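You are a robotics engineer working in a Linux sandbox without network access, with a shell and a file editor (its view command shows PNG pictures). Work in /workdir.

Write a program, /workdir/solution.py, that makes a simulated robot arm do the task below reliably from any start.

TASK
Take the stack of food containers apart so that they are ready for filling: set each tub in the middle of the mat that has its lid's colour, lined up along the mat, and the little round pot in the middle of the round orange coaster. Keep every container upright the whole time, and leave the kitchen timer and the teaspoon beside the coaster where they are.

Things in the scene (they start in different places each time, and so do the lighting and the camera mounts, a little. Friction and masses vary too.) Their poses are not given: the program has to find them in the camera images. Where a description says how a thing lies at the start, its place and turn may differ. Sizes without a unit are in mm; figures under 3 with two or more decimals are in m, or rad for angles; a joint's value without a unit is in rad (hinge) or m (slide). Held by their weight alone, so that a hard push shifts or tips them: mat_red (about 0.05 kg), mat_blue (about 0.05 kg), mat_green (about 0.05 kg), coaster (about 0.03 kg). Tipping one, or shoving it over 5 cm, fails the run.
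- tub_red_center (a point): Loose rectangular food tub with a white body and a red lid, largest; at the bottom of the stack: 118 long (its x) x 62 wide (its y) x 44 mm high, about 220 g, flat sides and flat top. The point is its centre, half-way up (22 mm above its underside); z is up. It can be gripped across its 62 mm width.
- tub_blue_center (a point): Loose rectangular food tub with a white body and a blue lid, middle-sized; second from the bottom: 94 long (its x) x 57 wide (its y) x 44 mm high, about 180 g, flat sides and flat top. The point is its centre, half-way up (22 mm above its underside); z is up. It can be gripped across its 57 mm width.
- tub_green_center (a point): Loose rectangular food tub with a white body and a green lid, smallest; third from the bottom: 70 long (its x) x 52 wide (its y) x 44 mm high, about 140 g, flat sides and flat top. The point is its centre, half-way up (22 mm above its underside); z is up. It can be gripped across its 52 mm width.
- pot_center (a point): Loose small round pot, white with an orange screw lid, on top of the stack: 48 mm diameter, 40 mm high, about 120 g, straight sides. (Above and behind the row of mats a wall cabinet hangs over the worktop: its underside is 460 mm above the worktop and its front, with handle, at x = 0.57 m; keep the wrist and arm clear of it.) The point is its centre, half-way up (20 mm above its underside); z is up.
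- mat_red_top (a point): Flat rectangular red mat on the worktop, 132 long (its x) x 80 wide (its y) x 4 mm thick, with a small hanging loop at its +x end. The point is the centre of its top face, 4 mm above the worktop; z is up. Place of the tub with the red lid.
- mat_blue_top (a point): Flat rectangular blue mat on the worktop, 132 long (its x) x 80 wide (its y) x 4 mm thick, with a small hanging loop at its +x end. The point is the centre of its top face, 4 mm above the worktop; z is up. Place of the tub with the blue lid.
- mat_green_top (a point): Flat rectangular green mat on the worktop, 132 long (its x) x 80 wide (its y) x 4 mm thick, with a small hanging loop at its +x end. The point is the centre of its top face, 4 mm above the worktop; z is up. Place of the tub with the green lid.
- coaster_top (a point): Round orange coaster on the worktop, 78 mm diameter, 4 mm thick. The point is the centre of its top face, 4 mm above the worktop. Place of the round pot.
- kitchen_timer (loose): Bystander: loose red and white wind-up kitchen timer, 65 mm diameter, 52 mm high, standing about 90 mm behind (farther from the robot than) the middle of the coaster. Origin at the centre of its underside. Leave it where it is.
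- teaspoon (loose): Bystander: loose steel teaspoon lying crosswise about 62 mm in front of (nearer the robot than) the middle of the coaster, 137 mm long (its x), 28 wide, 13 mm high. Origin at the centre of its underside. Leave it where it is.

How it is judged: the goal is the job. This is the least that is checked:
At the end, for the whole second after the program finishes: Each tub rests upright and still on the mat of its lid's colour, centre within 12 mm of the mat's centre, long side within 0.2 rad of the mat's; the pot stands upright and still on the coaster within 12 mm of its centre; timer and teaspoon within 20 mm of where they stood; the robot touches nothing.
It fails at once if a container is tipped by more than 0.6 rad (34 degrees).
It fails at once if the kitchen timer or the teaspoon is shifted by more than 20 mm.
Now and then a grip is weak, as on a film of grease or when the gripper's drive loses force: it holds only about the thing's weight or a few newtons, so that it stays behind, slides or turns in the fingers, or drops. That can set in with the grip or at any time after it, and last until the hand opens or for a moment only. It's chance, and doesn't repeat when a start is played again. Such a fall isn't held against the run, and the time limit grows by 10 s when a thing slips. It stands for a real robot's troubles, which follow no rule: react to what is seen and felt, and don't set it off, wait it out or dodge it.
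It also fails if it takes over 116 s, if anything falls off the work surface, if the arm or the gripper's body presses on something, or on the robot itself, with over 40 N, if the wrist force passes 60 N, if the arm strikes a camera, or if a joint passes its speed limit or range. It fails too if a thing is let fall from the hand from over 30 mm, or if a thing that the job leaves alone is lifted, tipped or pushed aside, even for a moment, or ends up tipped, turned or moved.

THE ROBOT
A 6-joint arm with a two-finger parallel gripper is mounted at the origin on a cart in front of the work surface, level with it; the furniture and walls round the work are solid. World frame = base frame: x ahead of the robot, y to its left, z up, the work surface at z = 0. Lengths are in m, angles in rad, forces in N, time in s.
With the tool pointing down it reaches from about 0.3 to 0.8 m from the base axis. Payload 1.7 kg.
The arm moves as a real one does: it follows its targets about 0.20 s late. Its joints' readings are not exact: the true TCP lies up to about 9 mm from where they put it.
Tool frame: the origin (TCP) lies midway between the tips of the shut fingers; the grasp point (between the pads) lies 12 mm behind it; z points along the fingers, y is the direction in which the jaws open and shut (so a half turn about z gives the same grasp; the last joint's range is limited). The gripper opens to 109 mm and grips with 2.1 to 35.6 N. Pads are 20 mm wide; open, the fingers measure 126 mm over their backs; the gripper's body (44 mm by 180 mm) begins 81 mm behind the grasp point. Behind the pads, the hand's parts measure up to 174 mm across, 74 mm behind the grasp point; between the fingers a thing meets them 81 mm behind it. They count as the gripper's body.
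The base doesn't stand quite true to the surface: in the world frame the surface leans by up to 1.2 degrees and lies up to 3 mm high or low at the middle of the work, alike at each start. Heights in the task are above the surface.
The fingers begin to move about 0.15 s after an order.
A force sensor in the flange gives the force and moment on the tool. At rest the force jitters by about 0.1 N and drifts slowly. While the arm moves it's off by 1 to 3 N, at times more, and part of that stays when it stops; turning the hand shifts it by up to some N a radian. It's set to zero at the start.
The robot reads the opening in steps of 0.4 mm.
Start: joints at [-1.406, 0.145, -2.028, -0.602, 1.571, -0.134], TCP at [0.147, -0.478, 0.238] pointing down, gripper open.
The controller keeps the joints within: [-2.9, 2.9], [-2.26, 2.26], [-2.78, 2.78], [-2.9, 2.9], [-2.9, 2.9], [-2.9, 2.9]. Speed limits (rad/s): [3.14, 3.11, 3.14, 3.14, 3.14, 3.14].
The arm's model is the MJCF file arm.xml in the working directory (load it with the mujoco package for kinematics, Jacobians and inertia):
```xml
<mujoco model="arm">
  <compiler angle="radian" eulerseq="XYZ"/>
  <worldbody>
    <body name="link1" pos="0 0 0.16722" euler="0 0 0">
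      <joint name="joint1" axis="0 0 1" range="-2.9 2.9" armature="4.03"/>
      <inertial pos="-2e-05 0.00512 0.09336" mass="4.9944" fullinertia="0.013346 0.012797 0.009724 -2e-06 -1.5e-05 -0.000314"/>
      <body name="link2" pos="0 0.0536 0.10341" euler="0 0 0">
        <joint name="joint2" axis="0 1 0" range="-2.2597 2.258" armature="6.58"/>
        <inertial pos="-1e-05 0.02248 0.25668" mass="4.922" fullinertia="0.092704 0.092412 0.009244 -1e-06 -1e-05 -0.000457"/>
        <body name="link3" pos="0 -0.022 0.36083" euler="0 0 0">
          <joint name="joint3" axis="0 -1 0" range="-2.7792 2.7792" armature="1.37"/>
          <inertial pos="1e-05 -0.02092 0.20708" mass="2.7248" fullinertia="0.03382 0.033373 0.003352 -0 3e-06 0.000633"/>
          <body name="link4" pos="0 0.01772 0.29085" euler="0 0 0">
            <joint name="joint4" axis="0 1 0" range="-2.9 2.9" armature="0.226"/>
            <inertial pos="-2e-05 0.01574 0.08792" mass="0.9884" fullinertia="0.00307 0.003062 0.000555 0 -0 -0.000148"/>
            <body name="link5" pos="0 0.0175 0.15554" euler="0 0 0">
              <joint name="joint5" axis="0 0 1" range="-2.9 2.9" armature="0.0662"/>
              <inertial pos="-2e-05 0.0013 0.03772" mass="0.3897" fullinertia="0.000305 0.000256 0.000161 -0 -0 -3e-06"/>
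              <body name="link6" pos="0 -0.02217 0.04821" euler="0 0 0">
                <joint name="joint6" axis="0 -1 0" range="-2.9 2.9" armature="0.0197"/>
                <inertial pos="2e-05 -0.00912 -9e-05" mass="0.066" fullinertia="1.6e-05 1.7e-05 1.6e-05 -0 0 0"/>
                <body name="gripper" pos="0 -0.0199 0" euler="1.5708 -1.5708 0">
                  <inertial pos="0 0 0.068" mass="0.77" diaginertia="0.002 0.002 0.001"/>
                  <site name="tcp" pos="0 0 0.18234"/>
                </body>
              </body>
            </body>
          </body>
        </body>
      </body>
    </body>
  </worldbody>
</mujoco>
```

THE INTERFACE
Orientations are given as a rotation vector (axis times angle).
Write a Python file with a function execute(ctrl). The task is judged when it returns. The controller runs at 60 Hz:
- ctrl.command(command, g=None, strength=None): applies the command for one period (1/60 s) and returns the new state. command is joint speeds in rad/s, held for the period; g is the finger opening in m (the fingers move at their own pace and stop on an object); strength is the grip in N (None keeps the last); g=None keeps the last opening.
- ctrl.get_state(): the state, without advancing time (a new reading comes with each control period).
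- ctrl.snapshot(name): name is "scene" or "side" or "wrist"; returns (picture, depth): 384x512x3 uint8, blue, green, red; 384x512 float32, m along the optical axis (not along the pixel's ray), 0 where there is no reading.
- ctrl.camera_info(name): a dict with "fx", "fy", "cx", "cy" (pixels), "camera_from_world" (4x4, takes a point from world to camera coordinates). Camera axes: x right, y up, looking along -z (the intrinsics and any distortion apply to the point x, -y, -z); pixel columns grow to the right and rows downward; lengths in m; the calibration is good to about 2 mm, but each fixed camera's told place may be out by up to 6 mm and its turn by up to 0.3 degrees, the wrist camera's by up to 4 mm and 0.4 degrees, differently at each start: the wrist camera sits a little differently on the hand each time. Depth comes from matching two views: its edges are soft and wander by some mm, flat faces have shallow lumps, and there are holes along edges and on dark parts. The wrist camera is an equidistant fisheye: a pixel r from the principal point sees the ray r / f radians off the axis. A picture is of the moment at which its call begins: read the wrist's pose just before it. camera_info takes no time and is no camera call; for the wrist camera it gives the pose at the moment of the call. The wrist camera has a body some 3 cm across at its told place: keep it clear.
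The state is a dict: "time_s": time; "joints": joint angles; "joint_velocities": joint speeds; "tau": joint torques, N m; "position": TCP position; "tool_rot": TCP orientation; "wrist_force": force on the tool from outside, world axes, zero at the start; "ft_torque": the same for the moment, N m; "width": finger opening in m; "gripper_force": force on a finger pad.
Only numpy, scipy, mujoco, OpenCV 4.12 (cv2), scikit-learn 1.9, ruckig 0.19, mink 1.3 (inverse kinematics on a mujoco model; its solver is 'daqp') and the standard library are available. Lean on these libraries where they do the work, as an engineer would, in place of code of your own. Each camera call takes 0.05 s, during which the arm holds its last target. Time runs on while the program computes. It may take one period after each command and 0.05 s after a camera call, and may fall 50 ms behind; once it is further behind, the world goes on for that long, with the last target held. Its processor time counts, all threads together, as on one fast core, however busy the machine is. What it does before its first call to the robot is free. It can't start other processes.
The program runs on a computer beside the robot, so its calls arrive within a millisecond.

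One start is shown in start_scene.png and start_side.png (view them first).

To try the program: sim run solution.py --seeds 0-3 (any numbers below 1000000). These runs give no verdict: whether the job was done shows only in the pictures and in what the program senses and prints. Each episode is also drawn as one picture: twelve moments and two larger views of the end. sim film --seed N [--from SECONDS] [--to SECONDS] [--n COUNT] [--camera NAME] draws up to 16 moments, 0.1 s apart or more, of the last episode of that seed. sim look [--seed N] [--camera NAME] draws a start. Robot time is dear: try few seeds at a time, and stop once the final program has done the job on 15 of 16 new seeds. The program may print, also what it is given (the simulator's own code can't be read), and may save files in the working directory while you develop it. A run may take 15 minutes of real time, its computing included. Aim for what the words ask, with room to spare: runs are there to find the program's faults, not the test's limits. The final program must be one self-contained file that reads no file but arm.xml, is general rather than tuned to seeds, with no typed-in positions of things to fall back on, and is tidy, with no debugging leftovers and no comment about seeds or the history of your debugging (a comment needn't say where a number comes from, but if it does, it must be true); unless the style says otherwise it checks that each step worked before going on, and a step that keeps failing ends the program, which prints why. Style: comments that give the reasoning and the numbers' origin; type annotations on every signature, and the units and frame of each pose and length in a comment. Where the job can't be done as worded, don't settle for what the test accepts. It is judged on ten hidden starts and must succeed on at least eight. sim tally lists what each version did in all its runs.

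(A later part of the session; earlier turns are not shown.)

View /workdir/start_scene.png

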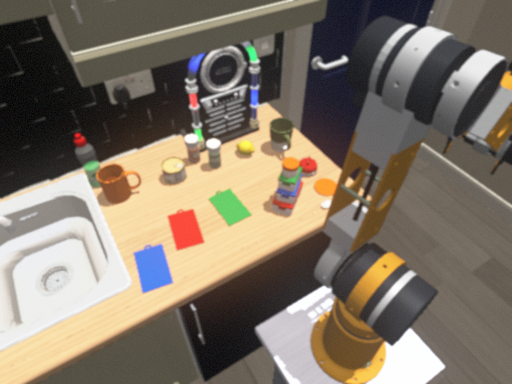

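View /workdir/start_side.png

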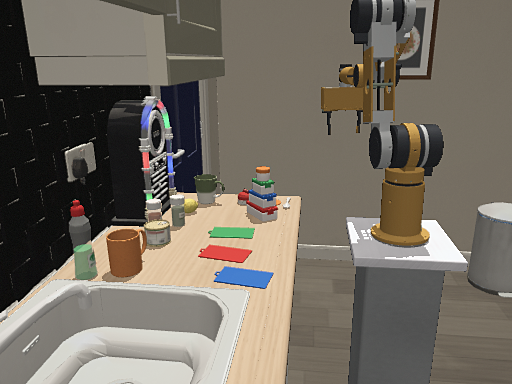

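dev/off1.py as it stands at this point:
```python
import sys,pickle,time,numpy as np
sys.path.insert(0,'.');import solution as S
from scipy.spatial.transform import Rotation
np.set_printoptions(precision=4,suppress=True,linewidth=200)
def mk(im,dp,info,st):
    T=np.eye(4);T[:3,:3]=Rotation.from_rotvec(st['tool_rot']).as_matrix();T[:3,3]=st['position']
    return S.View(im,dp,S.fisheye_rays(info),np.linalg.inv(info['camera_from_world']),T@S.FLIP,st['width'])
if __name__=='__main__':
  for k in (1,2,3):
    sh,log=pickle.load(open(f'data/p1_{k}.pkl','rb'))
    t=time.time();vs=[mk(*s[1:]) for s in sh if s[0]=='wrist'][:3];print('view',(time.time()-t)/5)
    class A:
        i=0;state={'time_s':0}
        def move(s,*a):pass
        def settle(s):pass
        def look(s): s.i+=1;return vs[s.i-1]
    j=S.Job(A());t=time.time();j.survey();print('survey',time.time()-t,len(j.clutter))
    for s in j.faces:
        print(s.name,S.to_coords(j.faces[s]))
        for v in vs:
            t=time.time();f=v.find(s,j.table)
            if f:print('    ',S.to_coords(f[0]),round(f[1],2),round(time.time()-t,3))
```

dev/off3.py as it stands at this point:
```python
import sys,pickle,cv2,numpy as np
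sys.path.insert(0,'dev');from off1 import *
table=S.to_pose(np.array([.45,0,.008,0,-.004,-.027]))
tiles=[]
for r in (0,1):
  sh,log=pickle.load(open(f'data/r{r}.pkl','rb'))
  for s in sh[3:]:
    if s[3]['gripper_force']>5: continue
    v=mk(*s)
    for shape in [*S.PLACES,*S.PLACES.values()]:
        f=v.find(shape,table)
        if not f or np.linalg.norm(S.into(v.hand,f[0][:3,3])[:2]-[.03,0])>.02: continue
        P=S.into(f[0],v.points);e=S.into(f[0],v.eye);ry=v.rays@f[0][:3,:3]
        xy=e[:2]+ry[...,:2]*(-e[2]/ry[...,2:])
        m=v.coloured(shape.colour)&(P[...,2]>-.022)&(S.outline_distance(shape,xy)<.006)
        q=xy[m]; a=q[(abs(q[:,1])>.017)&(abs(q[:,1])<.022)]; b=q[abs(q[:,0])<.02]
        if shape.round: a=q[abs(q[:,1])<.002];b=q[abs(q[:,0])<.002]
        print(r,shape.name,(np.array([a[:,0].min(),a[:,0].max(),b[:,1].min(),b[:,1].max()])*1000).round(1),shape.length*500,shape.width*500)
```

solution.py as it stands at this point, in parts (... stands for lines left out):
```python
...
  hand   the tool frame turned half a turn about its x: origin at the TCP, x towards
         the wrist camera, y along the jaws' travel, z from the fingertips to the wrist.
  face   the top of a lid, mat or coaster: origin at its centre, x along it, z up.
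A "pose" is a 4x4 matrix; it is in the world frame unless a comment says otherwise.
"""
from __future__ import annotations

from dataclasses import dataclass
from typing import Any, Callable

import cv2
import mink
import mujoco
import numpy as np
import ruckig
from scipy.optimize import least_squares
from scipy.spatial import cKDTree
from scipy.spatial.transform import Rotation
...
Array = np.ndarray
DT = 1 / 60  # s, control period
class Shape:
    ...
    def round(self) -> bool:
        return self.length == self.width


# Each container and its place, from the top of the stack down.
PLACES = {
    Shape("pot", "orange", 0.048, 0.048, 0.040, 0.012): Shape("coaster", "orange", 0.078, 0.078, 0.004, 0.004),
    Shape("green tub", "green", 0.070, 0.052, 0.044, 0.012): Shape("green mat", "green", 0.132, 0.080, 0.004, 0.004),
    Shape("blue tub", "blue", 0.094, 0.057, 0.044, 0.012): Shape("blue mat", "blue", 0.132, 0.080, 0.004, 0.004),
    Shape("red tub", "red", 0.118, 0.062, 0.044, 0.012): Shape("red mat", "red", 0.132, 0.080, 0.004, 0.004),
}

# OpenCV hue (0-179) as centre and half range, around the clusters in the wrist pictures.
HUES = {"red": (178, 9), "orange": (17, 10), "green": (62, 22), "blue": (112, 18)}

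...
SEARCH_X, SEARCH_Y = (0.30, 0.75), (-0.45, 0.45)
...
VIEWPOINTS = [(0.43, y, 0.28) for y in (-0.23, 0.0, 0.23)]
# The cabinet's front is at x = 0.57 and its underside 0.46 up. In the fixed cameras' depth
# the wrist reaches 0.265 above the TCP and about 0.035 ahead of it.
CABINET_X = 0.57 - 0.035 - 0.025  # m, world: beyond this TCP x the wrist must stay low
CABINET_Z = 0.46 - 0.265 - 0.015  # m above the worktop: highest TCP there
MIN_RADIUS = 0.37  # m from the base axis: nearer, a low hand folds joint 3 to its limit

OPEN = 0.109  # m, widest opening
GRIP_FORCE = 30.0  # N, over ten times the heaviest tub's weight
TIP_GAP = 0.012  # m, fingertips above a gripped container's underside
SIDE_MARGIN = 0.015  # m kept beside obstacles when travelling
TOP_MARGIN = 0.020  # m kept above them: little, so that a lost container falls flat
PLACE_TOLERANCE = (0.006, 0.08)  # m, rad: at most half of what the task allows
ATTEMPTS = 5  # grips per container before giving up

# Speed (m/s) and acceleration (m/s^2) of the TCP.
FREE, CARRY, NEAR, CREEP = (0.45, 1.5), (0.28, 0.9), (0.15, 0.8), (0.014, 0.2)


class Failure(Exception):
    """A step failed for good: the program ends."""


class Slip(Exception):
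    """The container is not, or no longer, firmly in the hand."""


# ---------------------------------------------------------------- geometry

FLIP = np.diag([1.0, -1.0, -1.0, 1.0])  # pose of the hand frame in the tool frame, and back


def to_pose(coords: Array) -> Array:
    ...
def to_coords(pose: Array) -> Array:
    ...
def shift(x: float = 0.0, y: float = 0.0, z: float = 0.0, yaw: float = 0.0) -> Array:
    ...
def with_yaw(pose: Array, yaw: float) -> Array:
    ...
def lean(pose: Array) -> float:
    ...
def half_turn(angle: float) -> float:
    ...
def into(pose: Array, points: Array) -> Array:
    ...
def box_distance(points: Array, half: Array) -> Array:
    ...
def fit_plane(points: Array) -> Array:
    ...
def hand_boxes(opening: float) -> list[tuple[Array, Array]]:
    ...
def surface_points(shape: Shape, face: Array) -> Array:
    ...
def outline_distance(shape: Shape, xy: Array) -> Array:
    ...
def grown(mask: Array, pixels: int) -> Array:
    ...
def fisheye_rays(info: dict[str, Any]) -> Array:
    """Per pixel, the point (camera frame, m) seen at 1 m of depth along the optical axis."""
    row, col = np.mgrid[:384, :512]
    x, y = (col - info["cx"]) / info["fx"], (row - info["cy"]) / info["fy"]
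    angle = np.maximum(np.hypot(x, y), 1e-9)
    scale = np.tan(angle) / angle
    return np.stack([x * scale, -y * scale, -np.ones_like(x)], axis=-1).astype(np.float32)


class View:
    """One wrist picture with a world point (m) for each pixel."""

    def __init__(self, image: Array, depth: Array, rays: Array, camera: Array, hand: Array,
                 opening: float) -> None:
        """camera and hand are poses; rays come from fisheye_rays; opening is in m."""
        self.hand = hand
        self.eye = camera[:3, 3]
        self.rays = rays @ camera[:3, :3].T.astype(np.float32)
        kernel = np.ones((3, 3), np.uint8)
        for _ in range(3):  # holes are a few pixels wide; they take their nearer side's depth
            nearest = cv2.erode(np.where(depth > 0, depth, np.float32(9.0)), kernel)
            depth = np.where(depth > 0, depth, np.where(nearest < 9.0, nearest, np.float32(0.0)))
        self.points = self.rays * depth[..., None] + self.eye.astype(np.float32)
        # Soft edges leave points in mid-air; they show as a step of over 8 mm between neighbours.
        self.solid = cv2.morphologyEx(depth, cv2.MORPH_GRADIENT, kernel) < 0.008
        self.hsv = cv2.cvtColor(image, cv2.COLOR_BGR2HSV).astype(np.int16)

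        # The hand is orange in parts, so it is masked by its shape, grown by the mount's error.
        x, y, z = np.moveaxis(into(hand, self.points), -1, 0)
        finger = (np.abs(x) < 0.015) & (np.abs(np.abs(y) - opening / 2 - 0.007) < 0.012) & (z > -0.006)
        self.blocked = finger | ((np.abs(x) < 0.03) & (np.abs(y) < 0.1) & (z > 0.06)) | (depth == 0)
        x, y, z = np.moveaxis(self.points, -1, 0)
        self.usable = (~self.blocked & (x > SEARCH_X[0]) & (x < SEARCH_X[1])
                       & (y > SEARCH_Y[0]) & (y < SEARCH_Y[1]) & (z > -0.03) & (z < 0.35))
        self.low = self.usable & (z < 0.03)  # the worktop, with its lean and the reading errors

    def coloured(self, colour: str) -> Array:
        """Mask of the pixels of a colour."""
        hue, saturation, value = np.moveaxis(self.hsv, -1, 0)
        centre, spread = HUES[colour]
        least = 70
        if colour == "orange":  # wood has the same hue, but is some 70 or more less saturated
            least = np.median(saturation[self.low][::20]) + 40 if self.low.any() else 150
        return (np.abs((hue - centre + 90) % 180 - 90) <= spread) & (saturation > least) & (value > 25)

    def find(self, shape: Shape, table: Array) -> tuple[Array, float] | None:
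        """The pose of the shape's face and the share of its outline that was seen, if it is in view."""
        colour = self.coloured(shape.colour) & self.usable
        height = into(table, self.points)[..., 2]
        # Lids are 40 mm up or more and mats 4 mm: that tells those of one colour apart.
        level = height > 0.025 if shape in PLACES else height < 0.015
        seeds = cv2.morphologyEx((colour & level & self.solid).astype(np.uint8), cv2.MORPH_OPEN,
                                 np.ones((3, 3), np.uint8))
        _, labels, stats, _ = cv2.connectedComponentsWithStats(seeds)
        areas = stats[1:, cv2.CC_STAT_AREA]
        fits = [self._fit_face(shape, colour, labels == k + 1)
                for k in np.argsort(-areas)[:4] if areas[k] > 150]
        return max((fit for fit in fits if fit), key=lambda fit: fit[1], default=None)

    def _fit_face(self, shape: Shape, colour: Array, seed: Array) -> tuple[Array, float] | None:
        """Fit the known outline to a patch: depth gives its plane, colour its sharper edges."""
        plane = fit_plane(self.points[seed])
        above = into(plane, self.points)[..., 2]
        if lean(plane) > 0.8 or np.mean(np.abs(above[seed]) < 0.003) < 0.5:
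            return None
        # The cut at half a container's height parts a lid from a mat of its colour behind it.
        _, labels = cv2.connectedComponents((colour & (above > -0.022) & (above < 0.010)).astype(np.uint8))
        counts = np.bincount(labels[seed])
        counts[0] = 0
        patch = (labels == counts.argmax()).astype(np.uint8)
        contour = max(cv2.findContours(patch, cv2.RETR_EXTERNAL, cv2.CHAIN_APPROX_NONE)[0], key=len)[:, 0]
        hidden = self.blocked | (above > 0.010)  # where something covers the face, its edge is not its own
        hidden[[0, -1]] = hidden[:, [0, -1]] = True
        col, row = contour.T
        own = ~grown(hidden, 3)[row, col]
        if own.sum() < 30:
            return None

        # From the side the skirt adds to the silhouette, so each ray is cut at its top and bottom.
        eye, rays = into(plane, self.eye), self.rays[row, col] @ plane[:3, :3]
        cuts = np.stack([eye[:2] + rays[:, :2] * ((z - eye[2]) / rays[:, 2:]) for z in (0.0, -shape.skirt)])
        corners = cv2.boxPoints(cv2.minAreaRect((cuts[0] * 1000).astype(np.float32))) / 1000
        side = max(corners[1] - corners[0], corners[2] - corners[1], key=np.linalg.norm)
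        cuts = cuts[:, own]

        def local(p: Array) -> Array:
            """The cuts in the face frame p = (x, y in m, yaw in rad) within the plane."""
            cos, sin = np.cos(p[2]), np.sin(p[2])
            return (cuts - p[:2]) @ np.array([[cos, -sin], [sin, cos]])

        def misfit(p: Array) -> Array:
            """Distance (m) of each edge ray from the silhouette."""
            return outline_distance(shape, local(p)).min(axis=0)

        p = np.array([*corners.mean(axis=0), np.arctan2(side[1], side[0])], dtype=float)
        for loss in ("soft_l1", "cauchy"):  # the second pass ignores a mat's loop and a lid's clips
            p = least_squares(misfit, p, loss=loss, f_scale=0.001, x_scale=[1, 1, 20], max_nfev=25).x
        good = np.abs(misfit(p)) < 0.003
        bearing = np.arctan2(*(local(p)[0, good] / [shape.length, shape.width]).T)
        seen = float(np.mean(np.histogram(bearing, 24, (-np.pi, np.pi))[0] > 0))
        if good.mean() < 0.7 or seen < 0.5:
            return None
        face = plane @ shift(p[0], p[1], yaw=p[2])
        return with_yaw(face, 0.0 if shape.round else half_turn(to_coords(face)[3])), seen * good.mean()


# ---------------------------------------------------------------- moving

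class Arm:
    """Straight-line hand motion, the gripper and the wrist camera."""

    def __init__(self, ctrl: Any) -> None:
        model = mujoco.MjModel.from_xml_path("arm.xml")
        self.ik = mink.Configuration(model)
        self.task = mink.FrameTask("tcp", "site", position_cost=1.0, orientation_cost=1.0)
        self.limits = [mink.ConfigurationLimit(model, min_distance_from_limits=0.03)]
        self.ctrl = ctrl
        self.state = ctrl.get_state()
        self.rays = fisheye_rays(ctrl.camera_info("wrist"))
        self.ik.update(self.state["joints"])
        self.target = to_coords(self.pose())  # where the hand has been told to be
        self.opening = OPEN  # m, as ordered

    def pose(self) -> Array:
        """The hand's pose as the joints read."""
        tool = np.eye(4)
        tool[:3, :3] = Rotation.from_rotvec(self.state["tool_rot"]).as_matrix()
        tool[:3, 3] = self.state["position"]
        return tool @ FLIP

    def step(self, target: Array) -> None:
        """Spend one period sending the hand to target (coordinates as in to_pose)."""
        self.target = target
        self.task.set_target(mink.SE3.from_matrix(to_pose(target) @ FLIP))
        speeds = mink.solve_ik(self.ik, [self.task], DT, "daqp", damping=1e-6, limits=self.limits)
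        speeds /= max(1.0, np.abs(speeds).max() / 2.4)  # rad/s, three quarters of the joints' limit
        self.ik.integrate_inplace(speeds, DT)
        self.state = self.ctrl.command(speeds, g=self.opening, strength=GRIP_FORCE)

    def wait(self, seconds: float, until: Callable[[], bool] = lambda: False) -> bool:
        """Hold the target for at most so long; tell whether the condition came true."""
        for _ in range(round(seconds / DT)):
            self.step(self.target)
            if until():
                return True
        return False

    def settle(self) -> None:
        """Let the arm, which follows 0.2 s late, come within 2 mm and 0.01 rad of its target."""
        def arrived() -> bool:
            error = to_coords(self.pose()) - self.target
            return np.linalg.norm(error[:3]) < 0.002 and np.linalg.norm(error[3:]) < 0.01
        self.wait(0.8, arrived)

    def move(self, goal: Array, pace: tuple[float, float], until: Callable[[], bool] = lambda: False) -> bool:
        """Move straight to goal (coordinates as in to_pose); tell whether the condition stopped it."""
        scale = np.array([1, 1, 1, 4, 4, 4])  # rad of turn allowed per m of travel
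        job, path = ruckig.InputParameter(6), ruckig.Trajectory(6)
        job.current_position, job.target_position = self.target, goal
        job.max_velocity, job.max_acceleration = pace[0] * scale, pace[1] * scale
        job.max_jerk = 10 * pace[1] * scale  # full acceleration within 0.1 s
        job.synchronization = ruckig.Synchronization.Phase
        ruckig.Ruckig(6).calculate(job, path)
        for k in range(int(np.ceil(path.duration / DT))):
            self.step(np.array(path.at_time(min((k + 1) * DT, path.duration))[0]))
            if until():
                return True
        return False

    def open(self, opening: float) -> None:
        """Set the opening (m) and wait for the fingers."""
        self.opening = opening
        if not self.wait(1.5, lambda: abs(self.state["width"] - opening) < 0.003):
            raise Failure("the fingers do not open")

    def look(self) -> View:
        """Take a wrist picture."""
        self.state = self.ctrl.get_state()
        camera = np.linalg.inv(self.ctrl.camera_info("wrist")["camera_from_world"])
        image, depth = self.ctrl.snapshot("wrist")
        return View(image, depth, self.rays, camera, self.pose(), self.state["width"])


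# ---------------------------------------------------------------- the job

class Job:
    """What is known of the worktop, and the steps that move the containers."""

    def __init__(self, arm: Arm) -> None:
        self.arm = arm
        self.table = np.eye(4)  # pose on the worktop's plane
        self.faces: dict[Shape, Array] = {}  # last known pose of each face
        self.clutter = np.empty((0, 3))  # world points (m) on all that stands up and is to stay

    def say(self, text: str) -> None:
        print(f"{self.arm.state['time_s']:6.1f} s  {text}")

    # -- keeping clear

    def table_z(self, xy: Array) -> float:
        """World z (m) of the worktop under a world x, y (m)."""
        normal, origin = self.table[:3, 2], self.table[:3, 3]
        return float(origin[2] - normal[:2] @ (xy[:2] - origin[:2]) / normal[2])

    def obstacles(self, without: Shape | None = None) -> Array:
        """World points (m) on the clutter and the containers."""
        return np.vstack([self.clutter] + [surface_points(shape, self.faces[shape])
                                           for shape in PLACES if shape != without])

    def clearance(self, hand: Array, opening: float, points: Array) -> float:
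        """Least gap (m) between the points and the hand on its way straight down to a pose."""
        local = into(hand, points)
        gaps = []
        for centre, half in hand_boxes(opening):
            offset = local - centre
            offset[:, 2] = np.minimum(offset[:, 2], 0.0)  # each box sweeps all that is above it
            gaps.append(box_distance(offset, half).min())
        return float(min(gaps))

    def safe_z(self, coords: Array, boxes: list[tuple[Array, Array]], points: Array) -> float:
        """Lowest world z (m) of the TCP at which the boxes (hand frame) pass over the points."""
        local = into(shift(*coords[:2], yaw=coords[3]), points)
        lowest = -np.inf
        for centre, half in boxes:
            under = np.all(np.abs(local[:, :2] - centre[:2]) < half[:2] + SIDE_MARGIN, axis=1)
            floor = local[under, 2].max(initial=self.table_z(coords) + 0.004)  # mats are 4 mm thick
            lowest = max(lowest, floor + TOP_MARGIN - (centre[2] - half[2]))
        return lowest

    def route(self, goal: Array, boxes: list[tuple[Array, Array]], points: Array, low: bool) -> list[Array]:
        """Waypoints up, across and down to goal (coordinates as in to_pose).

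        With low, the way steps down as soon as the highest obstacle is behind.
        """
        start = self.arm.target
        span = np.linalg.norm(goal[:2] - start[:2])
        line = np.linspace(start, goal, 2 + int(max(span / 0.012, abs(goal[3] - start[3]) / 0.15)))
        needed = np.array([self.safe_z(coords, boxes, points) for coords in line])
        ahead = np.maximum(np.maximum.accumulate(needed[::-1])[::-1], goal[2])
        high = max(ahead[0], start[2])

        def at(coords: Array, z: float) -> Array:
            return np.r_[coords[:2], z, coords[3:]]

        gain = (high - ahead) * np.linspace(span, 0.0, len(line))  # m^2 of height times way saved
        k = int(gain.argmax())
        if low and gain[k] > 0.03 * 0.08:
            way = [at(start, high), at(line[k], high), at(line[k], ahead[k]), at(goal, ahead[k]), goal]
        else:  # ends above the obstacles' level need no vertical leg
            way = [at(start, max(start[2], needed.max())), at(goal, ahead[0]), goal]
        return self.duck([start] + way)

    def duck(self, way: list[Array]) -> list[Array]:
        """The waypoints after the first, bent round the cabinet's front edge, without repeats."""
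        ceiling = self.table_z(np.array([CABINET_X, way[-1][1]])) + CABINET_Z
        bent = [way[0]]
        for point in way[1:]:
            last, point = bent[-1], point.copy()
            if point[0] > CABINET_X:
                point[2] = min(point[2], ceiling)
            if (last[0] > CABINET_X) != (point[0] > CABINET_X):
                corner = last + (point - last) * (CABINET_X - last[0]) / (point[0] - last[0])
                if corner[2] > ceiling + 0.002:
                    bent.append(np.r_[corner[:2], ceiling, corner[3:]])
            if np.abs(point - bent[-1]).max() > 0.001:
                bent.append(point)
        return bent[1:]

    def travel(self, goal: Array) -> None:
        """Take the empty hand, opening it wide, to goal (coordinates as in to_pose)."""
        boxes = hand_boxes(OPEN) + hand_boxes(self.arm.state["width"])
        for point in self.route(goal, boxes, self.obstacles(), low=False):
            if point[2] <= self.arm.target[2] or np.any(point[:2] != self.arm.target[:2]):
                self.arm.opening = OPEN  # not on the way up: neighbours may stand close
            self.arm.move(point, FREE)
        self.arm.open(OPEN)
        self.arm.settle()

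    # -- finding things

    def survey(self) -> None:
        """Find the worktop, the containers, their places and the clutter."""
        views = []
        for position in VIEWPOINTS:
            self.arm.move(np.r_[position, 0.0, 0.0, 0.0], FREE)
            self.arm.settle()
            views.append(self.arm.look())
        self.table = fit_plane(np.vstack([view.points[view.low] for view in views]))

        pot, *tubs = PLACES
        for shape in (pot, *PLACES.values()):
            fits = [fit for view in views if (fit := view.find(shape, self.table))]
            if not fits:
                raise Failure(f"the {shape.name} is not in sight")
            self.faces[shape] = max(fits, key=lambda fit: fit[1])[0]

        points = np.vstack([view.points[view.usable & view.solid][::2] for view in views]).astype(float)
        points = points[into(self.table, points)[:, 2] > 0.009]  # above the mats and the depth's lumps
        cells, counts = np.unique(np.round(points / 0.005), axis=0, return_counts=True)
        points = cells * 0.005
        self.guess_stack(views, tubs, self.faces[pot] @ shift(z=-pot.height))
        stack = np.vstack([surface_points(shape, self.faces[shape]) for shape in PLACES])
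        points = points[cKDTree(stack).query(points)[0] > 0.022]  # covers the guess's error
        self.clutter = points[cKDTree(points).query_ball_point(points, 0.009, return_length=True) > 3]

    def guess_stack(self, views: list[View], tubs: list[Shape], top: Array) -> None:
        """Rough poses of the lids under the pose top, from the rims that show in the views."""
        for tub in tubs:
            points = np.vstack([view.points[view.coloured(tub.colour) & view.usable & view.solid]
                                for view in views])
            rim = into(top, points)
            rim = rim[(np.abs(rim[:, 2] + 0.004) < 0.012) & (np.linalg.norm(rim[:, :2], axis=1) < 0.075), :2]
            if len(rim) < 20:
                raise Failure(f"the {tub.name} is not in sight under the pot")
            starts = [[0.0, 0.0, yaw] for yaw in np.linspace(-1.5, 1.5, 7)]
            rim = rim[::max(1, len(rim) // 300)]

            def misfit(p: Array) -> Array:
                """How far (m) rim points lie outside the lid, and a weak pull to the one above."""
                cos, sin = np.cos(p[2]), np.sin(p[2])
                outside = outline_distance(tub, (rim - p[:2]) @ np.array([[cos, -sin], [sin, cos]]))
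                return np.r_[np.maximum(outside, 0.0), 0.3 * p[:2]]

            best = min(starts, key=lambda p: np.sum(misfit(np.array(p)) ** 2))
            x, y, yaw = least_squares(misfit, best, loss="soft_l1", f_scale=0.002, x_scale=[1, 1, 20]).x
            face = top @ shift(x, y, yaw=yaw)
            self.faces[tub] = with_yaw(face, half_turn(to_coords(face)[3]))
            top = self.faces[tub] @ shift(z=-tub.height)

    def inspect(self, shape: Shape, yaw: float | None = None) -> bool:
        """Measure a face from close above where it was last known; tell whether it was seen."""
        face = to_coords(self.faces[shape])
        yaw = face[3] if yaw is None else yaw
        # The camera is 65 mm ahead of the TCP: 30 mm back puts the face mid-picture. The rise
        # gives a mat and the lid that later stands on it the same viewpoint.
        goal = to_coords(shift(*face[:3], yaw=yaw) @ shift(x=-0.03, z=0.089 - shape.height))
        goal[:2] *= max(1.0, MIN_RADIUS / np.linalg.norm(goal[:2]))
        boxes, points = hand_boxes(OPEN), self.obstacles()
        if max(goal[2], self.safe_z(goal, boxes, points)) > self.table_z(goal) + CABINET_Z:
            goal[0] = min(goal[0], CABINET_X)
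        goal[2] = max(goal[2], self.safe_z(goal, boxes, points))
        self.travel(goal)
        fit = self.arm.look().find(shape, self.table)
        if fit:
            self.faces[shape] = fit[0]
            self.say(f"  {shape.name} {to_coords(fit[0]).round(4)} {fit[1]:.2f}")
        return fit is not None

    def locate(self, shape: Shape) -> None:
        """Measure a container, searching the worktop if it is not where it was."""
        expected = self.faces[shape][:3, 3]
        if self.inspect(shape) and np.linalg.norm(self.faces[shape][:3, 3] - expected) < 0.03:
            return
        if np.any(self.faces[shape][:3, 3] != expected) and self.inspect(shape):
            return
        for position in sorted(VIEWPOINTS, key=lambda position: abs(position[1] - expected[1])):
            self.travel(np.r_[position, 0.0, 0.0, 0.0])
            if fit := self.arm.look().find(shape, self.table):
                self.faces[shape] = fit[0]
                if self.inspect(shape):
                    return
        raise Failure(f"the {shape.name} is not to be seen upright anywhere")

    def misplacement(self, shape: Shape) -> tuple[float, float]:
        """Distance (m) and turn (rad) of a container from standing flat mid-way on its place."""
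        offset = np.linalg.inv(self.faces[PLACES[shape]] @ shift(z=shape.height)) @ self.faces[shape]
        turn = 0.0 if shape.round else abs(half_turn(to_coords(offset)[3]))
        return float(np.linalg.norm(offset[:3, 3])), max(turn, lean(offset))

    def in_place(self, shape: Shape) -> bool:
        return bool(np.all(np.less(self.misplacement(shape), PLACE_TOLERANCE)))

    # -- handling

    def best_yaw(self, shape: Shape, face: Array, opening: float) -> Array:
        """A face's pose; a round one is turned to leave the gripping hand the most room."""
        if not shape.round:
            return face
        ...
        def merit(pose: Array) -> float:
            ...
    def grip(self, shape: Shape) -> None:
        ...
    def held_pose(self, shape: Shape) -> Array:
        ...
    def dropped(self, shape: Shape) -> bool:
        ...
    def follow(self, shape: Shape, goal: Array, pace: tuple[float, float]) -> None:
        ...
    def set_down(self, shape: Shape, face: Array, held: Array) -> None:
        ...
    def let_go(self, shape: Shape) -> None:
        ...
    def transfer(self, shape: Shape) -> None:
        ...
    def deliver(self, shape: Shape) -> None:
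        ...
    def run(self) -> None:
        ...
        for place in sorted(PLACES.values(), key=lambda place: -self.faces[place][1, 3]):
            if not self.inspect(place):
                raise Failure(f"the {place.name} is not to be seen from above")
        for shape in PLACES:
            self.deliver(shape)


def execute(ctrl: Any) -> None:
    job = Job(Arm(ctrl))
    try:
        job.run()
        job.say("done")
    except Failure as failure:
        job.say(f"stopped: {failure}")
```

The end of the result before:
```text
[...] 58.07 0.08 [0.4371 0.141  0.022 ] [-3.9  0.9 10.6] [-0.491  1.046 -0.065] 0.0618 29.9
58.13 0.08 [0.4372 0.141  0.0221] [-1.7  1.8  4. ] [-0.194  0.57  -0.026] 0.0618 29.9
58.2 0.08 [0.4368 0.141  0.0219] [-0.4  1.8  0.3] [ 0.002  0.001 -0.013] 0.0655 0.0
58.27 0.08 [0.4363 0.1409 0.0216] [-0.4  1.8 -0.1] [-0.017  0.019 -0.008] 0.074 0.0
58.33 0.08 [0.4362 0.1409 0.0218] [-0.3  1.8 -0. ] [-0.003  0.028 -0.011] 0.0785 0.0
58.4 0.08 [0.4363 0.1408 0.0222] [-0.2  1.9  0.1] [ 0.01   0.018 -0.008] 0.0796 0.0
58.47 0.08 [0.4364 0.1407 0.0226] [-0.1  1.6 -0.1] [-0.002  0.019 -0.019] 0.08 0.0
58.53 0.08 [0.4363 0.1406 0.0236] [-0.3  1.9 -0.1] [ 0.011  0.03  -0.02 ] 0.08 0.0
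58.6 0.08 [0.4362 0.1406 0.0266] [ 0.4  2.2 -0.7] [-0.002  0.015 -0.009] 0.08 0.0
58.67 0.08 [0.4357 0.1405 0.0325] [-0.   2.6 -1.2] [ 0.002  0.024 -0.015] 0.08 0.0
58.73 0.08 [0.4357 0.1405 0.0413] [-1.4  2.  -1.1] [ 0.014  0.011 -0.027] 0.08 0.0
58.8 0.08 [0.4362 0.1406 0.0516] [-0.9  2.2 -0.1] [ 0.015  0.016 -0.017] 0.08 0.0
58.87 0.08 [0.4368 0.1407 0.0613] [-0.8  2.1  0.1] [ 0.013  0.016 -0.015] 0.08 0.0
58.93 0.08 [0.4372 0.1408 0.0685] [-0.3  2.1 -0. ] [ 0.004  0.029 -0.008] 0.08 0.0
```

```bash
cd /workdir; cat > dev/ed1.py <<'E'
s=open('solution.py').read()
def rep(a,b,n=1):
    global s
    assert s.count(a)>=1,a
    if n==1: assert s.count(a)==1,a
    s=s.replace(a,b)
def between(a,b,new):
    global s
    i=s.index(a);j=s.index(b,i);s=s[:i]+new+s[j:]
rep('0.044, 0.012)','0.044, 0.008)',0)
rep('''GRIP_FORCE = 30.0  # N, over ten times the heaviest tub's weight
''','''GRIP_FORCE = 20.0  # N, nine times the heaviest tub's weight
FULL_FORCE = 35.6  # N, the gripper's most: for a container that has begun to slide
RELEASE_PLAY = 0.018  # m of opening beyond a container's width on letting go
''')
rep('''TOP_MARGIN = 0.020  # m kept above them: little, so that a lost container falls flat
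''','''TOP_MARGIN = 0.020  # m kept above them
# m kept under a load: just over the 32 mm it can slide down the pads, so that a sliding
# container is never dragged over anything, and one that is lost does not fall far.
LIFT = 0.036
''')
rep('''class Slip(Exception):
    """The container is not, or no longer, firmly in the hand."""
''','''class Miss(Exception):
    """A grip came to nothing. The hand carries no weight, so it may open and try again."""


@dataclass(frozen=True)
class Hold:
    """How a container sits in the hand."""
    shape: Shape
    pose: Array  # of its lid, in the hand frame
    pixels: Array  # mask of the lid's middle in the wrist picture
    depth: Array  # m, of those pixels
''')
rep('''        self.points = self.rays * depth''','''        self.depth = depth
        self.points = self.rays * depth''')
rep('''    def find(self, shape: Shape, table: Array) -> tuple[Array, float] | None:
        """The pose of the shape's face and the share of its outline that was seen, if it is in view."""''',
'''    def find(self, shape: Shape, table: Array, least: float = 0.45) -> tuple[Array, float] | None:
        """The pose of the shape's face and the share of its outline that fits, if that is at least so much.

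        table is a pose on the worktop's plane.
        """''')
rep('(fit for fit in fits if fit), key','(fit for fit in fits if fit and fit[1] >= least), key')
rep('''"""The cuts in the face frame p = (x, y in m, yaw in rad) within the plane."""''','''"""The cuts (m) in the face frame that p puts within the plane."""''')
rep('local(p)).min(axis=0)','local(p)).min(axis=0) + p[3]')
between('        p = np.array([*corners.mean','        good = ','''        # x, y (m), yaw (rad), and how far (m) rounded edges and blur move the outline inwards.
        p = np.array([*corners.mean(axis=0), np.arctan2(side[1], side[0]), 0.0], dtype=float)
        bounds = ([-np.inf] * 3 + [-0.0005], [np.inf] * 3 + [0.0015])
        for loss in ("soft_l1", "cauchy"):  # the second pass ignores a mat's loop and a lid's clips
            p = least_squares(misfit, p, bounds=bounds, method="dogbox", loss=loss, f_scale=0.001,
                              x_scale=[0.01, 0.01, 0.2, 0.01], max_nfev=25).x
''')
rep('if good.mean() < 0.7 or seen < 0.5:','if good.mean() < 0.7:')
rep('position_cost=1.0, orientation_cost=1.0)','position_cost=1.0, orientation_cost=0.05)')
rep('''        self.opening = OPEN  # m, as ordered
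''','''        self.opening, self.strength = OPEN, GRIP_FORCE  # m and N, as ordered
''')
rep('strength=GRIP_FORCE)','strength=self.strength)')
rep('''    def open(self, opening''','''    def lower(self, goal: Array, pace: tuple[float, float], threshold: float) -> bool:
        """Move down to goal like move, but stop on a push (N) from below; tell whether there was one."""
        rest = self.state["wrist_force"][2]

        def pushed() -> bool:
            return self.state["wrist_force"][2] - rest > threshold

        if not self.move(goal, pace, pushed) and not self.wait(0.15, pushed):
            return False
        # The target has run ahead of the arm, and would press on at some 15 N per mm.
        self.move(np.r_[self.target[:2], self.state["position"][2] + 0.0003, self.target[3:]], FREE)
        return True

    def open(self, opening''')
rep('''        self.opening = opening
        if not self.wait(1.5''','''        self.opening, self.strength = opening, GRIP_FORCE
        if not self.wait(2.5''')
rep('''is to stay
''','''is to stay
        self.unsure: set[Shape] = set()  # what a falling container may have moved since it was measured
''')
between('    def inspect(','    def locate(','''    def inspect(self, shape: Shape) -> bool:
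        """Measure a face from close above where it was last known; tell whether it was seen."""
        face = to_coords(self.faces[shape])
        # The camera is 65 mm ahead of the TCP: 30 mm back puts the face mid-picture. The rise
        # gives a mat and the lid that later stands on it the same viewpoint.
        goal = to_coords(shift(*face[:3], yaw=face[3]) @ shift(x=-0.03, z=0.089 - shape.height))
        goal[:2] *= max(1.0, MIN_RADIUS / np.linalg.norm(goal[:2]))
        if max(known[2, 3] for known in self.faces.values()) + TOP_MARGIN > self.table_z(goal) + CABINET_Z:
            goal[0] = min(goal[0], CABINET_X)  # the whole stack can't be crossed under the cabinet
        goal[2] = max(goal[2], self.safe_z(goal, hand_boxes(OPEN), self.obstacles()))
        self.travel(goal)
        view = self.arm.look()
        if not (fit := view.find(shape, self.table)):
            return False
        self.faces[shape] = fit[0]
        self.unsure.discard(shape)
        self.say(f"  {shape.name} {to_coords(fit[0]).round(4).tolist()} {fit[1]:.2f}")
        # A container that stands on its place leaves part of it in sight, in case that has moved.
        place = PLACES.get(shape)
        if place and self.misplacement(shape)[0] < 0.06 and (fit := view.find(place, self.table)):
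            self.say(f"  {place.name} refit {(to_coords(fit[0]) - to_coords(self.faces[place])).round(4).tolist()} {fit[1]:.2f}")
            self.faces[place] = fit[0]
            self.unsure.discard(place)
        return True

''')
between('    def grip(','def execute(','''    def grip(self, shape: Shape) -> Hold:
        """Close the hand across a container that has just been measured."""
        arm, points = self.arm, self.obstacles(without=shape)
        for play in (0.034, 0.024, 0.014):  # m of opening beyond its width: less where it is tight
            opening = shape.width + play
            hand = self.best_yaw(shape, self.faces[shape], opening) @ shift(z=TIP_GAP - shape.height)
            if (gap := self.clearance(hand, opening, points)) > 0.008:
                break
        self.say(f"  grip gap {gap:.4f} play {play}")
        if gap < -0.003:  # the obstacle points are only good to some mm
            raise Failure(f"there is no room for the fingers beside the {shape.name}")
        arm.opening = opening
        above = to_coords(hand @ shift(z=shape.height - TIP_GAP + 0.012))
        for point in self.route(above, hand_boxes(opening), points, low=False):
            arm.move(point, FREE)
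        arm.wait(0.1)
        if arm.lower(to_coords(hand), NEAR, 6.0):  # N, twice the sensor's error in motion
            raise Miss("a finger met something on the way down")
        arm.settle()
        arm.opening = 0.0
        firm = arm.wait(1.2, lambda: arm.state["gripper_force"] > 0.7 * GRIP_FORCE)
        arm.wait(0.1)
        self.say(f"  width {arm.state['width']:.4f} force {arm.state['gripper_force']:.1f}")
        if not firm or abs(arm.state["width"] - shape.width) > 0.006:
            raise Miss("the grip did not take")
        if not (hold := self.measure(shape)):
            raise Miss("it is not to be seen between the fingers")
        return hold

    def measure(self, shape: Shape) -> Hold | None:
        """See how a container sits in the hand."""
        view = self.arm.look()
        self.check_held(shape)
        if not (fit := view.find(shape, self.table, least=0.25)):  # the hand hides half its outline
            self.say("  held unseen")
            return None
        pose = np.linalg.inv(view.hand) @ fit[0]
        if np.linalg.norm(pose[:2, 3]) > shape.length / 2:
            return None
        pose = with_yaw(pose, 0.0)  # the jaws line a tub up, and a pot's turn is of no account
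        self.faces[shape] = view.hand @ pose
        lid = into(self.faces[shape], view.points)
        pixels = ~view.blocked & (np.abs(lid[..., 2]) < 0.003) & (outline_distance(shape, lid[..., :2]) < -0.007)
        self.say(f"  held {to_coords(pose).round(4).tolist()} {fit[1]:.2f}")
        return Hold(shape, pose, pixels, view.depth[pixels])

    def check_held(self, shape: Shape) -> None:
        """Raise Miss if the fingers have closed past the container's width."""
        if self.arm.state["width"] < shape.width - 0.008:
            hand = to_coords(self.arm.pose())
            self.faces[shape] = shift(*hand[:3], yaw=half_turn(hand[3]))  # it is somewhere below
            self.unsure = set(self.faces)
            raise Miss("it fell from the hand")

    def has_slid(self, hold: Hold) -> bool:
        """Whether part of the held lid has risen or sunk by 4 mm, four times the depth's noise."""
        depth = self.arm.ctrl.snapshot("wrist")[1][hold.pixels]
        return bool(np.mean((depth > 0) & (np.abs(depth - hold.depth) > 0.004)) > 0.15)

    def carry(self, hold: Hold, face: Array, watch: bool) -> bool:
        """Bring a container over the spot where its lid is to be at face.

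        With watch, stop and return False as soon as the grip weakens or the container slides.
        """
        arm, shape = self.arm, hold.shape
        goal = to_coords(face @ shift(z=LIFT) @ np.linalg.inv(hold.pose))
        if np.linalg.norm(goal[:2] - arm.target[:2]) < 0.012:  # already over it: no need to rise
            way = [goal] if goal[2] < arm.target[2] else []
        else:
            body = np.vstack([surface_points(shape, hold.pose @ shift(z=dz)) for dz in (0.0, TOP_MARGIN - LIFT)])
            load = ((body.max(axis=0) + body.min(axis=0)) / 2, np.ptp(body, axis=0) / 2)
            way = self.route(goal, hand_boxes(shape.width) + [load], self.obstacles(without=shape), low=True)
        periods = itertools.count(1)

        def loose() -> bool:
            self.check_held(shape)
            # A picture stalls the arm for 0.05 s, so there is one every 12 periods only.
            return watch and (arm.state["gripper_force"] < 0.5 * GRIP_FORCE
                              or (next(periods) % 12 == 0 and self.has_slid(hold)))

        return not any(arm.move(point, CARRY, loose) for point in way)

    def refuge(self, hold: Hold, origin: Array, destination: Array) -> Array:
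        """The lid's pose at the nearest spot to put a container down: either end, or free room between."""
        shape, here = hold.shape, to_coords(to_pose(self.arm.target) @ hold.pose)
        points = self.obstacles(without=shape)
        spots = [origin, destination]
        for xy in [here[:2], *np.linspace(origin[:2, 3], destination[:2, 3], 40)]:
            face = with_yaw(self.table, here[3])
            face[:3, 3] = [*xy, self.table_z(xy) + 0.004 + shape.height]  # there may be a mat under it
            if (outline_distance(shape, into(face, points)[:, :2]).min() > 0.012 and
                    self.clearance(face @ np.linalg.inv(hold.pose), shape.width + RELEASE_PLAY, points) > 0.008):
                spots.append(face)
        return min(spots, key=lambda face: np.linalg.norm(face[:2, 3] - here[:2]) + max(0.0, face[2, 3] - here[2]))

    def set_down(self, hold: Hold, face: Array) -> None:
        """Lower a container until it is felt to stand, with its lid at about face."""
        arm = self.arm
        hold = self.measure(hold.shape) or hold
        hand, up = to_coords(face @ np.linalg.inv(hold.pose)), np.array([0, 0, 1, 0, 0, 0])
        touched = arm.lower(hand + 0.005 * up, NEAR, 6.0)
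        if not touched:
            arm.settle()
            # 3 N is more than any container weighs. In a weak grip it slides up the pads instead,
            # so the end of this stroke, twice the height's error below, also finds it standing.
            touched = arm.lower(hand - 0.009 * up, CREEP, 3.0)
        self.say(f"  touched {touched} at {arm.state['position'][2] - hand[2]:.4f}")
        self.check_held(hold.shape)
        self.faces[hold.shape] = face

    def let_go(self, shape: Shape) -> None:
        """Open just clear of the container, and draw the fingers up past its lid."""
        arm = self.arm
        arm.open(max(shape.width + RELEASE_PLAY, arm.state["width"]))
        for point in self.duck([arm.target, to_coords(to_pose(arm.target) @ shift(z=0.05))]):
            arm.move(point, CARRY)

    def transfer(self, shape: Shape) -> None:
        """Take a container that has just been measured to its place or, if it slides, to the nearest."""
        hold = self.grip(shape)
        origin = self.faces[shape]
        face = self.best_yaw(shape, self.faces[PLACES[shape]] @ shift(z=shape.height), shape.width + RELEASE_PLAY)
        self.say(f"  place gap {self.clearance(face @ np.linalg.inv(hold.pose), shape.width + 0.018, self.obstacles(shape)):.4f} yaw {to_coords(face)[3]:.2f}")
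        if not self.carry(hold, face, watch=True):
            self.say(f"{shape.name}: the grip is weak, putting it down to grip afresh")
            self.arm.strength = FULL_FORCE
            self.arm.wait(DT)
            hold = self.measure(shape) or hold
            face = self.refuge(hold, origin, face)
            self.carry(hold, face, watch=False)
        self.set_down(hold, face)

    def deliver(self, shape: Shape) -> None:
        """Bring one container to its place, again if need be, until the camera shows it there."""
        place = PLACES[shape]
        self.locate(shape)
        for attempt in itertools.count():
            if place in self.unsure:
                self.unsure.discard(place)
                self.inspect(place)  # if the container hides it, what was measured before has to do
                self.locate(shape)
            distance, turn = self.misplacement(shape)
            if distance < PLACE_TOLERANCE[0] and turn < PLACE_TOLERANCE[1]:
                self.say(f"{shape.name}: in place, {distance * 1000:.1f} mm and {turn:.3f} rad off")
                return
            if attempt == ATTEMPTS:
                raise Failure(f"the {shape.name} is not in its place after {ATTEMPTS} grips")
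            try:
                self.transfer(shape)
            except Miss as miss:
                self.say(f"{shape.name}: {miss}")
            self.let_go(shape)
            self.locate(shape)

    def run(self) -> None:
        self.survey()
        for place in sorted(PLACES.values(), key=lambda place: -self.faces[place][1, 3]):
            if not self.inspect(place):
                raise Failure(f"the {place.name} is not to be seen from above")
        for shape in PLACES:
            self.deliver(shape)
        while knocked := [shape for shape in PLACES if shape in self.unsure]:
            self.deliver(knocked[-1])


''')
between('    def in_place(','    # -- handling','')
rep('from dataclasses','import itertools\nfrom dataclasses')
open('solution.py','w').write(s)
E
python dev/ed1.py; python dev/off1.py | grep -v '^  ' | head -12; cat > dev/off4.py <<'E'
import sys,pickle,cv2,numpy as np
sys.path.insert(0,'dev');from off1 import *
table=S.to_pose(np.array([.45,0,.008,0,-.004,-.027]))
for r in sys.argv[1:]:
  sh,log=pickle.load(open(f'data/r{r}.pkl','rb'))
  for s in sh[3:]:
    v=mk(*s)
    for shape in [*S.PLACES,*S.PLACES.values()]:
        f=v.find(shape,table,.2)
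        if not f or np.linalg.norm(S.into(v.hand,f[0][:3,3])[:2]-[.02,0])>.04: continue
        if s[3]['gripper_force']>5:
            if abs(shape.width-s[3]['width'])<.002: print(r,round(s[3]['time_s'],1),'HELD',shape.name,S.to_coords(np.linalg.inv(v.hand)@f[0]),round(f[1],2))
        else: print(r,round(s[3]['time_s'],1),shape.name,S.to_coords(f[0]),round(f[1],2))
E
python dev/off4.py 0 1
```

```text
view 0.031105756759643555
survey 0.5106809139251709 941
pot [ 0.4144 -0.3068  0.1824 -0.     -0.0087 -0.0216]
coaster [ 0.4212  0.2558  0.011   0.     -0.0058 -0.0236]
green mat [ 0.4581  0.1417  0.0126 -0.1182 -0.0012 -0.0305]
blue mat [ 0.4301 -0.1452  0.013   0.0625 -0.0152 -0.0278]
red mat [ 0.5215  0.0055  0.015  -0.1146 -0.0051 -0.0293]
green tub [ 0.4148 -0.3039  0.1424 -0.3342 -0.0087 -0.0216]
blue tub [ 0.4142 -0.303   0.0984 -0.3471 -0.0087 -0.0216]
red tub [ 0.4155 -0.3027  0.0544 -0.3942 -0.0087 -0.0216]
view 0.02698993682861328
survey 0.4270036220550537 517
0 5.8 coaster [ 0.4201  0.2579  0.0099  0.      0.0031 -0.0243] 1.0
0 6.9 green mat [ 0.4584  0.1432  0.0112 -0.121  -0.0001 -0.0275] 0.93
0 8.0 red mat [ 0.5225  0.0055  0.0136 -0.1133 -0.0025 -0.0294] 0.93
0 9.1 blue mat [ 0.4304 -0.1445  0.0121  0.0647 -0.0092 -0.0285] 0.93
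0 10.8 pot [ 0.4141 -0.3074  0.1822  0.     -0.0079 -0.0268] 1.0
0 10.8 green tub [ 0.425  -0.3035  0.1435  1.2467  0.0269  0.0702] 0.27
0 12.7 HELD pot [ 0.0006  0.0032  0.0262  0.1963 -0.0003  0.0075] 0.58
0 13.4 HELD pot [0.0007 0.0031 0.0262 0.1963 0.0024 0.0091] 0.62
0 17.8 HELD pot [0.0006 0.003  0.0262 0.0011 0.0009 0.0097] 0.58
0 20.9 pot [ 0.4207  0.2583  0.0499  0.      0.0057 -0.0248] 1.0
0 20.9 coaster [ 0.4201  0.258   0.0098  0.      0.0031 -0.0269] 1.0
0 23.5 green tub [ 0.4141 -0.3082  0.1418 -0.3472 -0.0076 -0.0251] 1.0
0 25.7 HELD green tub [0.0008 0.003  0.0305 0.0177 0.0034 0.0084] 0.47
0 26.4 HELD green tub [0.0009 0.003  0.0305 0.0163 0.0041 0.0097] 0.47
0 30.2 HELD green tub [0.0008 0.0029 0.0305 0.0178 0.0037 0.0106] 0.48
0 33.5 green tub [ 0.4619  0.1438  0.055  -0.1571  0.0024 -0.0225] 1.0
0 33.5 green mat [ 0.4584  0.1431  0.0111 -0.1227  0.0005 -0.0293] 0.93
0 35.6 blue tub [ 0.4133 -0.3068  0.0974 -0.3828 -0.0106 -0.0269] 1.0
0 37.8 HELD blue tub [-0.0004  0.003   0.0307 -0.0106  0.0064  0.0099] 0.58
0 38.5 HELD blue tub [-0.0004  0.003   0.0307 -0.0116  0.0049  0.0098] 0.58
0 40.1 blue tub [ 0.4085 -0.3026  0.0973 -0.3721 -0.0095 -0.0278] 1.0
0 42.3 HELD blue tub [-0.0004  0.003   0.0307 -0.0124  0.0061  0.0092] 0.54
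0 44.1 blue tub [ 0.4092 -0.2995  0.0972 -0.3539 -0.0105 -0.0268] 1.0
0 44.1 red tub [ 0.415  -0.3063  0.0588 -0.3898  0.0307  0.0782] 0.5
0 46.3 HELD blue tub [0.0004 0.0031 0.0307 0.0132 0.0042 0.0078] 0.58
0 47.0 HELD blue tub [0.0004 0.003  0.0307 0.0151 0.0054 0.0095] 0.58
0 49.4 HELD blue tub [0.0007 0.0029 0.0307 0.0127 0.0057 0.0073] 0.54
0 52.7 blue tub [ 0.4332 -0.1443  0.0561  0.0673 -0.0078 -0.0282] 1.0
0 52.7 blue mat [ 0.4305 -0.1446  0.012   0.0648 -0.0076 -0.0291] 0.79
0 53.8 red tub [ 0.415  -0.3067  0.0532 -0.3836 -0.0095 -0.0278] 1.0
0 55.6 HELD red tub [-0.0006  0.0029  0.0302  0.0032  0.0057  0.0078] 0.54
0 56.3 HELD red tub [-0.0006  0.0029  0.0302  0.004   0.0067  0.0084] 0.54
0 59.8 HELD red tub [-0.0002  0.003   0.0302  0.001   0.0033  0.0069] 0.5
0 63.0 red tub [ 0.5247  0.0055  0.0575 -0.1164 -0.0023 -0.0291] 1.0
0 63.0 red mat [ 0.5209  0.001   0.0305 -0.129   0.4756 -0.0907] 0.33
1 5.9 coaster [ 0.4513  0.2863  0.009   0.     -0.0003 -0.0233] 1.0
1 6.9 red mat [ 0.4328  0.1411  0.0088 -0.169  -0.0051 -0.0296] 0.93
1 8.3 blue mat [ 0.4434 -0.0775  0.0103 -0.1839 -0.0079 -0.0312] 0.93
1 9.5 green mat [ 0.4064 -0.2941  0.0113  0.0494 -0.0161 -0.0292] 0.93
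1 11.6 pot [ 0.5185  0.013   0.1807 -0.     -0.0069 -0.0298] 1.0
1 11.6 green tub [0.529  0.021  0.1416 1.5136 0.0057 0.0567] 0.28
1 14.0 HELD pot [-0.0002 -0.0001  0.0266  0.      0.0013  0.0084] 0.54
1 14.7 HELD pot [-0.0002 -0.      0.0266  0.     -0.0021  0.0082] 0.5
1 18.1 HELD pot [-0.0002 -0.0001  0.0266  0.0011 -0.0032  0.0077] 0.54
1 21.2 pot [ 0.4515  0.2873  0.0491 -0.     -0.0007 -0.0245] 1.0
1 21.2 coaster [ 0.4511  0.2864  0.0089  0.     -0.0028 -0.0287] 0.96
1 23.2 green tub [ 0.5184  0.0146  0.1402 -0.1239 -0.0061 -0.0271] 1.0
1 25.4 HELD green tub [-0.0001 -0.0003  0.0307 -0.0178 -0.0003  0.0114] 0.46
1 27.2 green tub [ 0.5183  0.0141  0.1402 -0.1214 -0.0076 -0.0284] 1.0
1 29.4 HELD green tub [-0.0003 -0.0002  0.0307 -0.0327  0.0006  0.0121] 0.44
1 30.1 HELD green tub [-0.0003 -0.0003  0.0307 -0.0308  0.0028  0.0108] 0.4
1 31.8 green tub [ 0.5158  0.009   0.1401 -0.0584 -0.0067 -0.0279] 1.0
1 31.8 blue tub [ 0.5201  0.0163  0.1017 -0.0364 -0.0032  0.122 ] 0.38
1 34.0 HELD green tub [-0.0002 -0.0003  0.0308 -0.0305  0.0003  0.0107] 0.44
1 34.6 HELD green tub [-0.0002 -0.0002  0.0307 -0.0294 -0.0009  0.0117] 0.43
1 38.0 HELD green tub [-0.0003 -0.0004  0.0308 -0.0259 -0.0027  0.0114] 0.44
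1 41.2 green tub [ 0.4094 -0.2947  0.0552  0.0426 -0.018  -0.0264] 1.0
1 41.2 green mat [ 0.4064 -0.2942  0.0113  0.0487 -0.0163 -0.0306] 0.93
1 43.1 blue tub [ 0.5194  0.0165  0.096  -0.0477 -0.0062 -0.03  ] 1.0
1 45.3 HELD blue tub [-0.0001 -0.0003  0.0308  0.0289  0.0009  0.0075] 0.58
1 46.0 HELD blue tub [-0.0002 -0.0003  0.0308  0.029   0.0025  0.0108] 0.58
1 47.9 HELD blue tub [-0.0001 -0.0004  0.0308  0.0292  0.0034  0.0087] 0.54
1 51.2 blue tub [ 0.4459 -0.0794  0.0542 -0.1851 -0.0096 -0.0294] 1.0
1 51.2 blue mat [ 0.4434 -0.0774  0.0101 -0.1811 -0.0101 -0.0318] 0.85
1 52.2 red tub [ 0.5238  0.0158  0.0519 -0.1299 -0.0059 -0.0311] 1.0
1 54.0 HELD red tub [-0.0007 -0.0003  0.0304  0.0122  0.0015  0.0078] 0.5
1 54.7 HELD red tub [-0.0006 -0.0003  0.0303  0.0117  0.      0.0087] 0.5
1 56.4 HELD red tub [-0.0005 -0.0002  0.0304  0.0096 -0.003   0.0085] 0.5
1 59.7 red tub [ 0.4349  0.1412  0.0528 -0.1732 -0.0016 -0.0275] 1.0
1 59.7 red mat [ 0.4313  0.1367  0.0249 -0.1871  0.4505 -0.1149] 0.33
```

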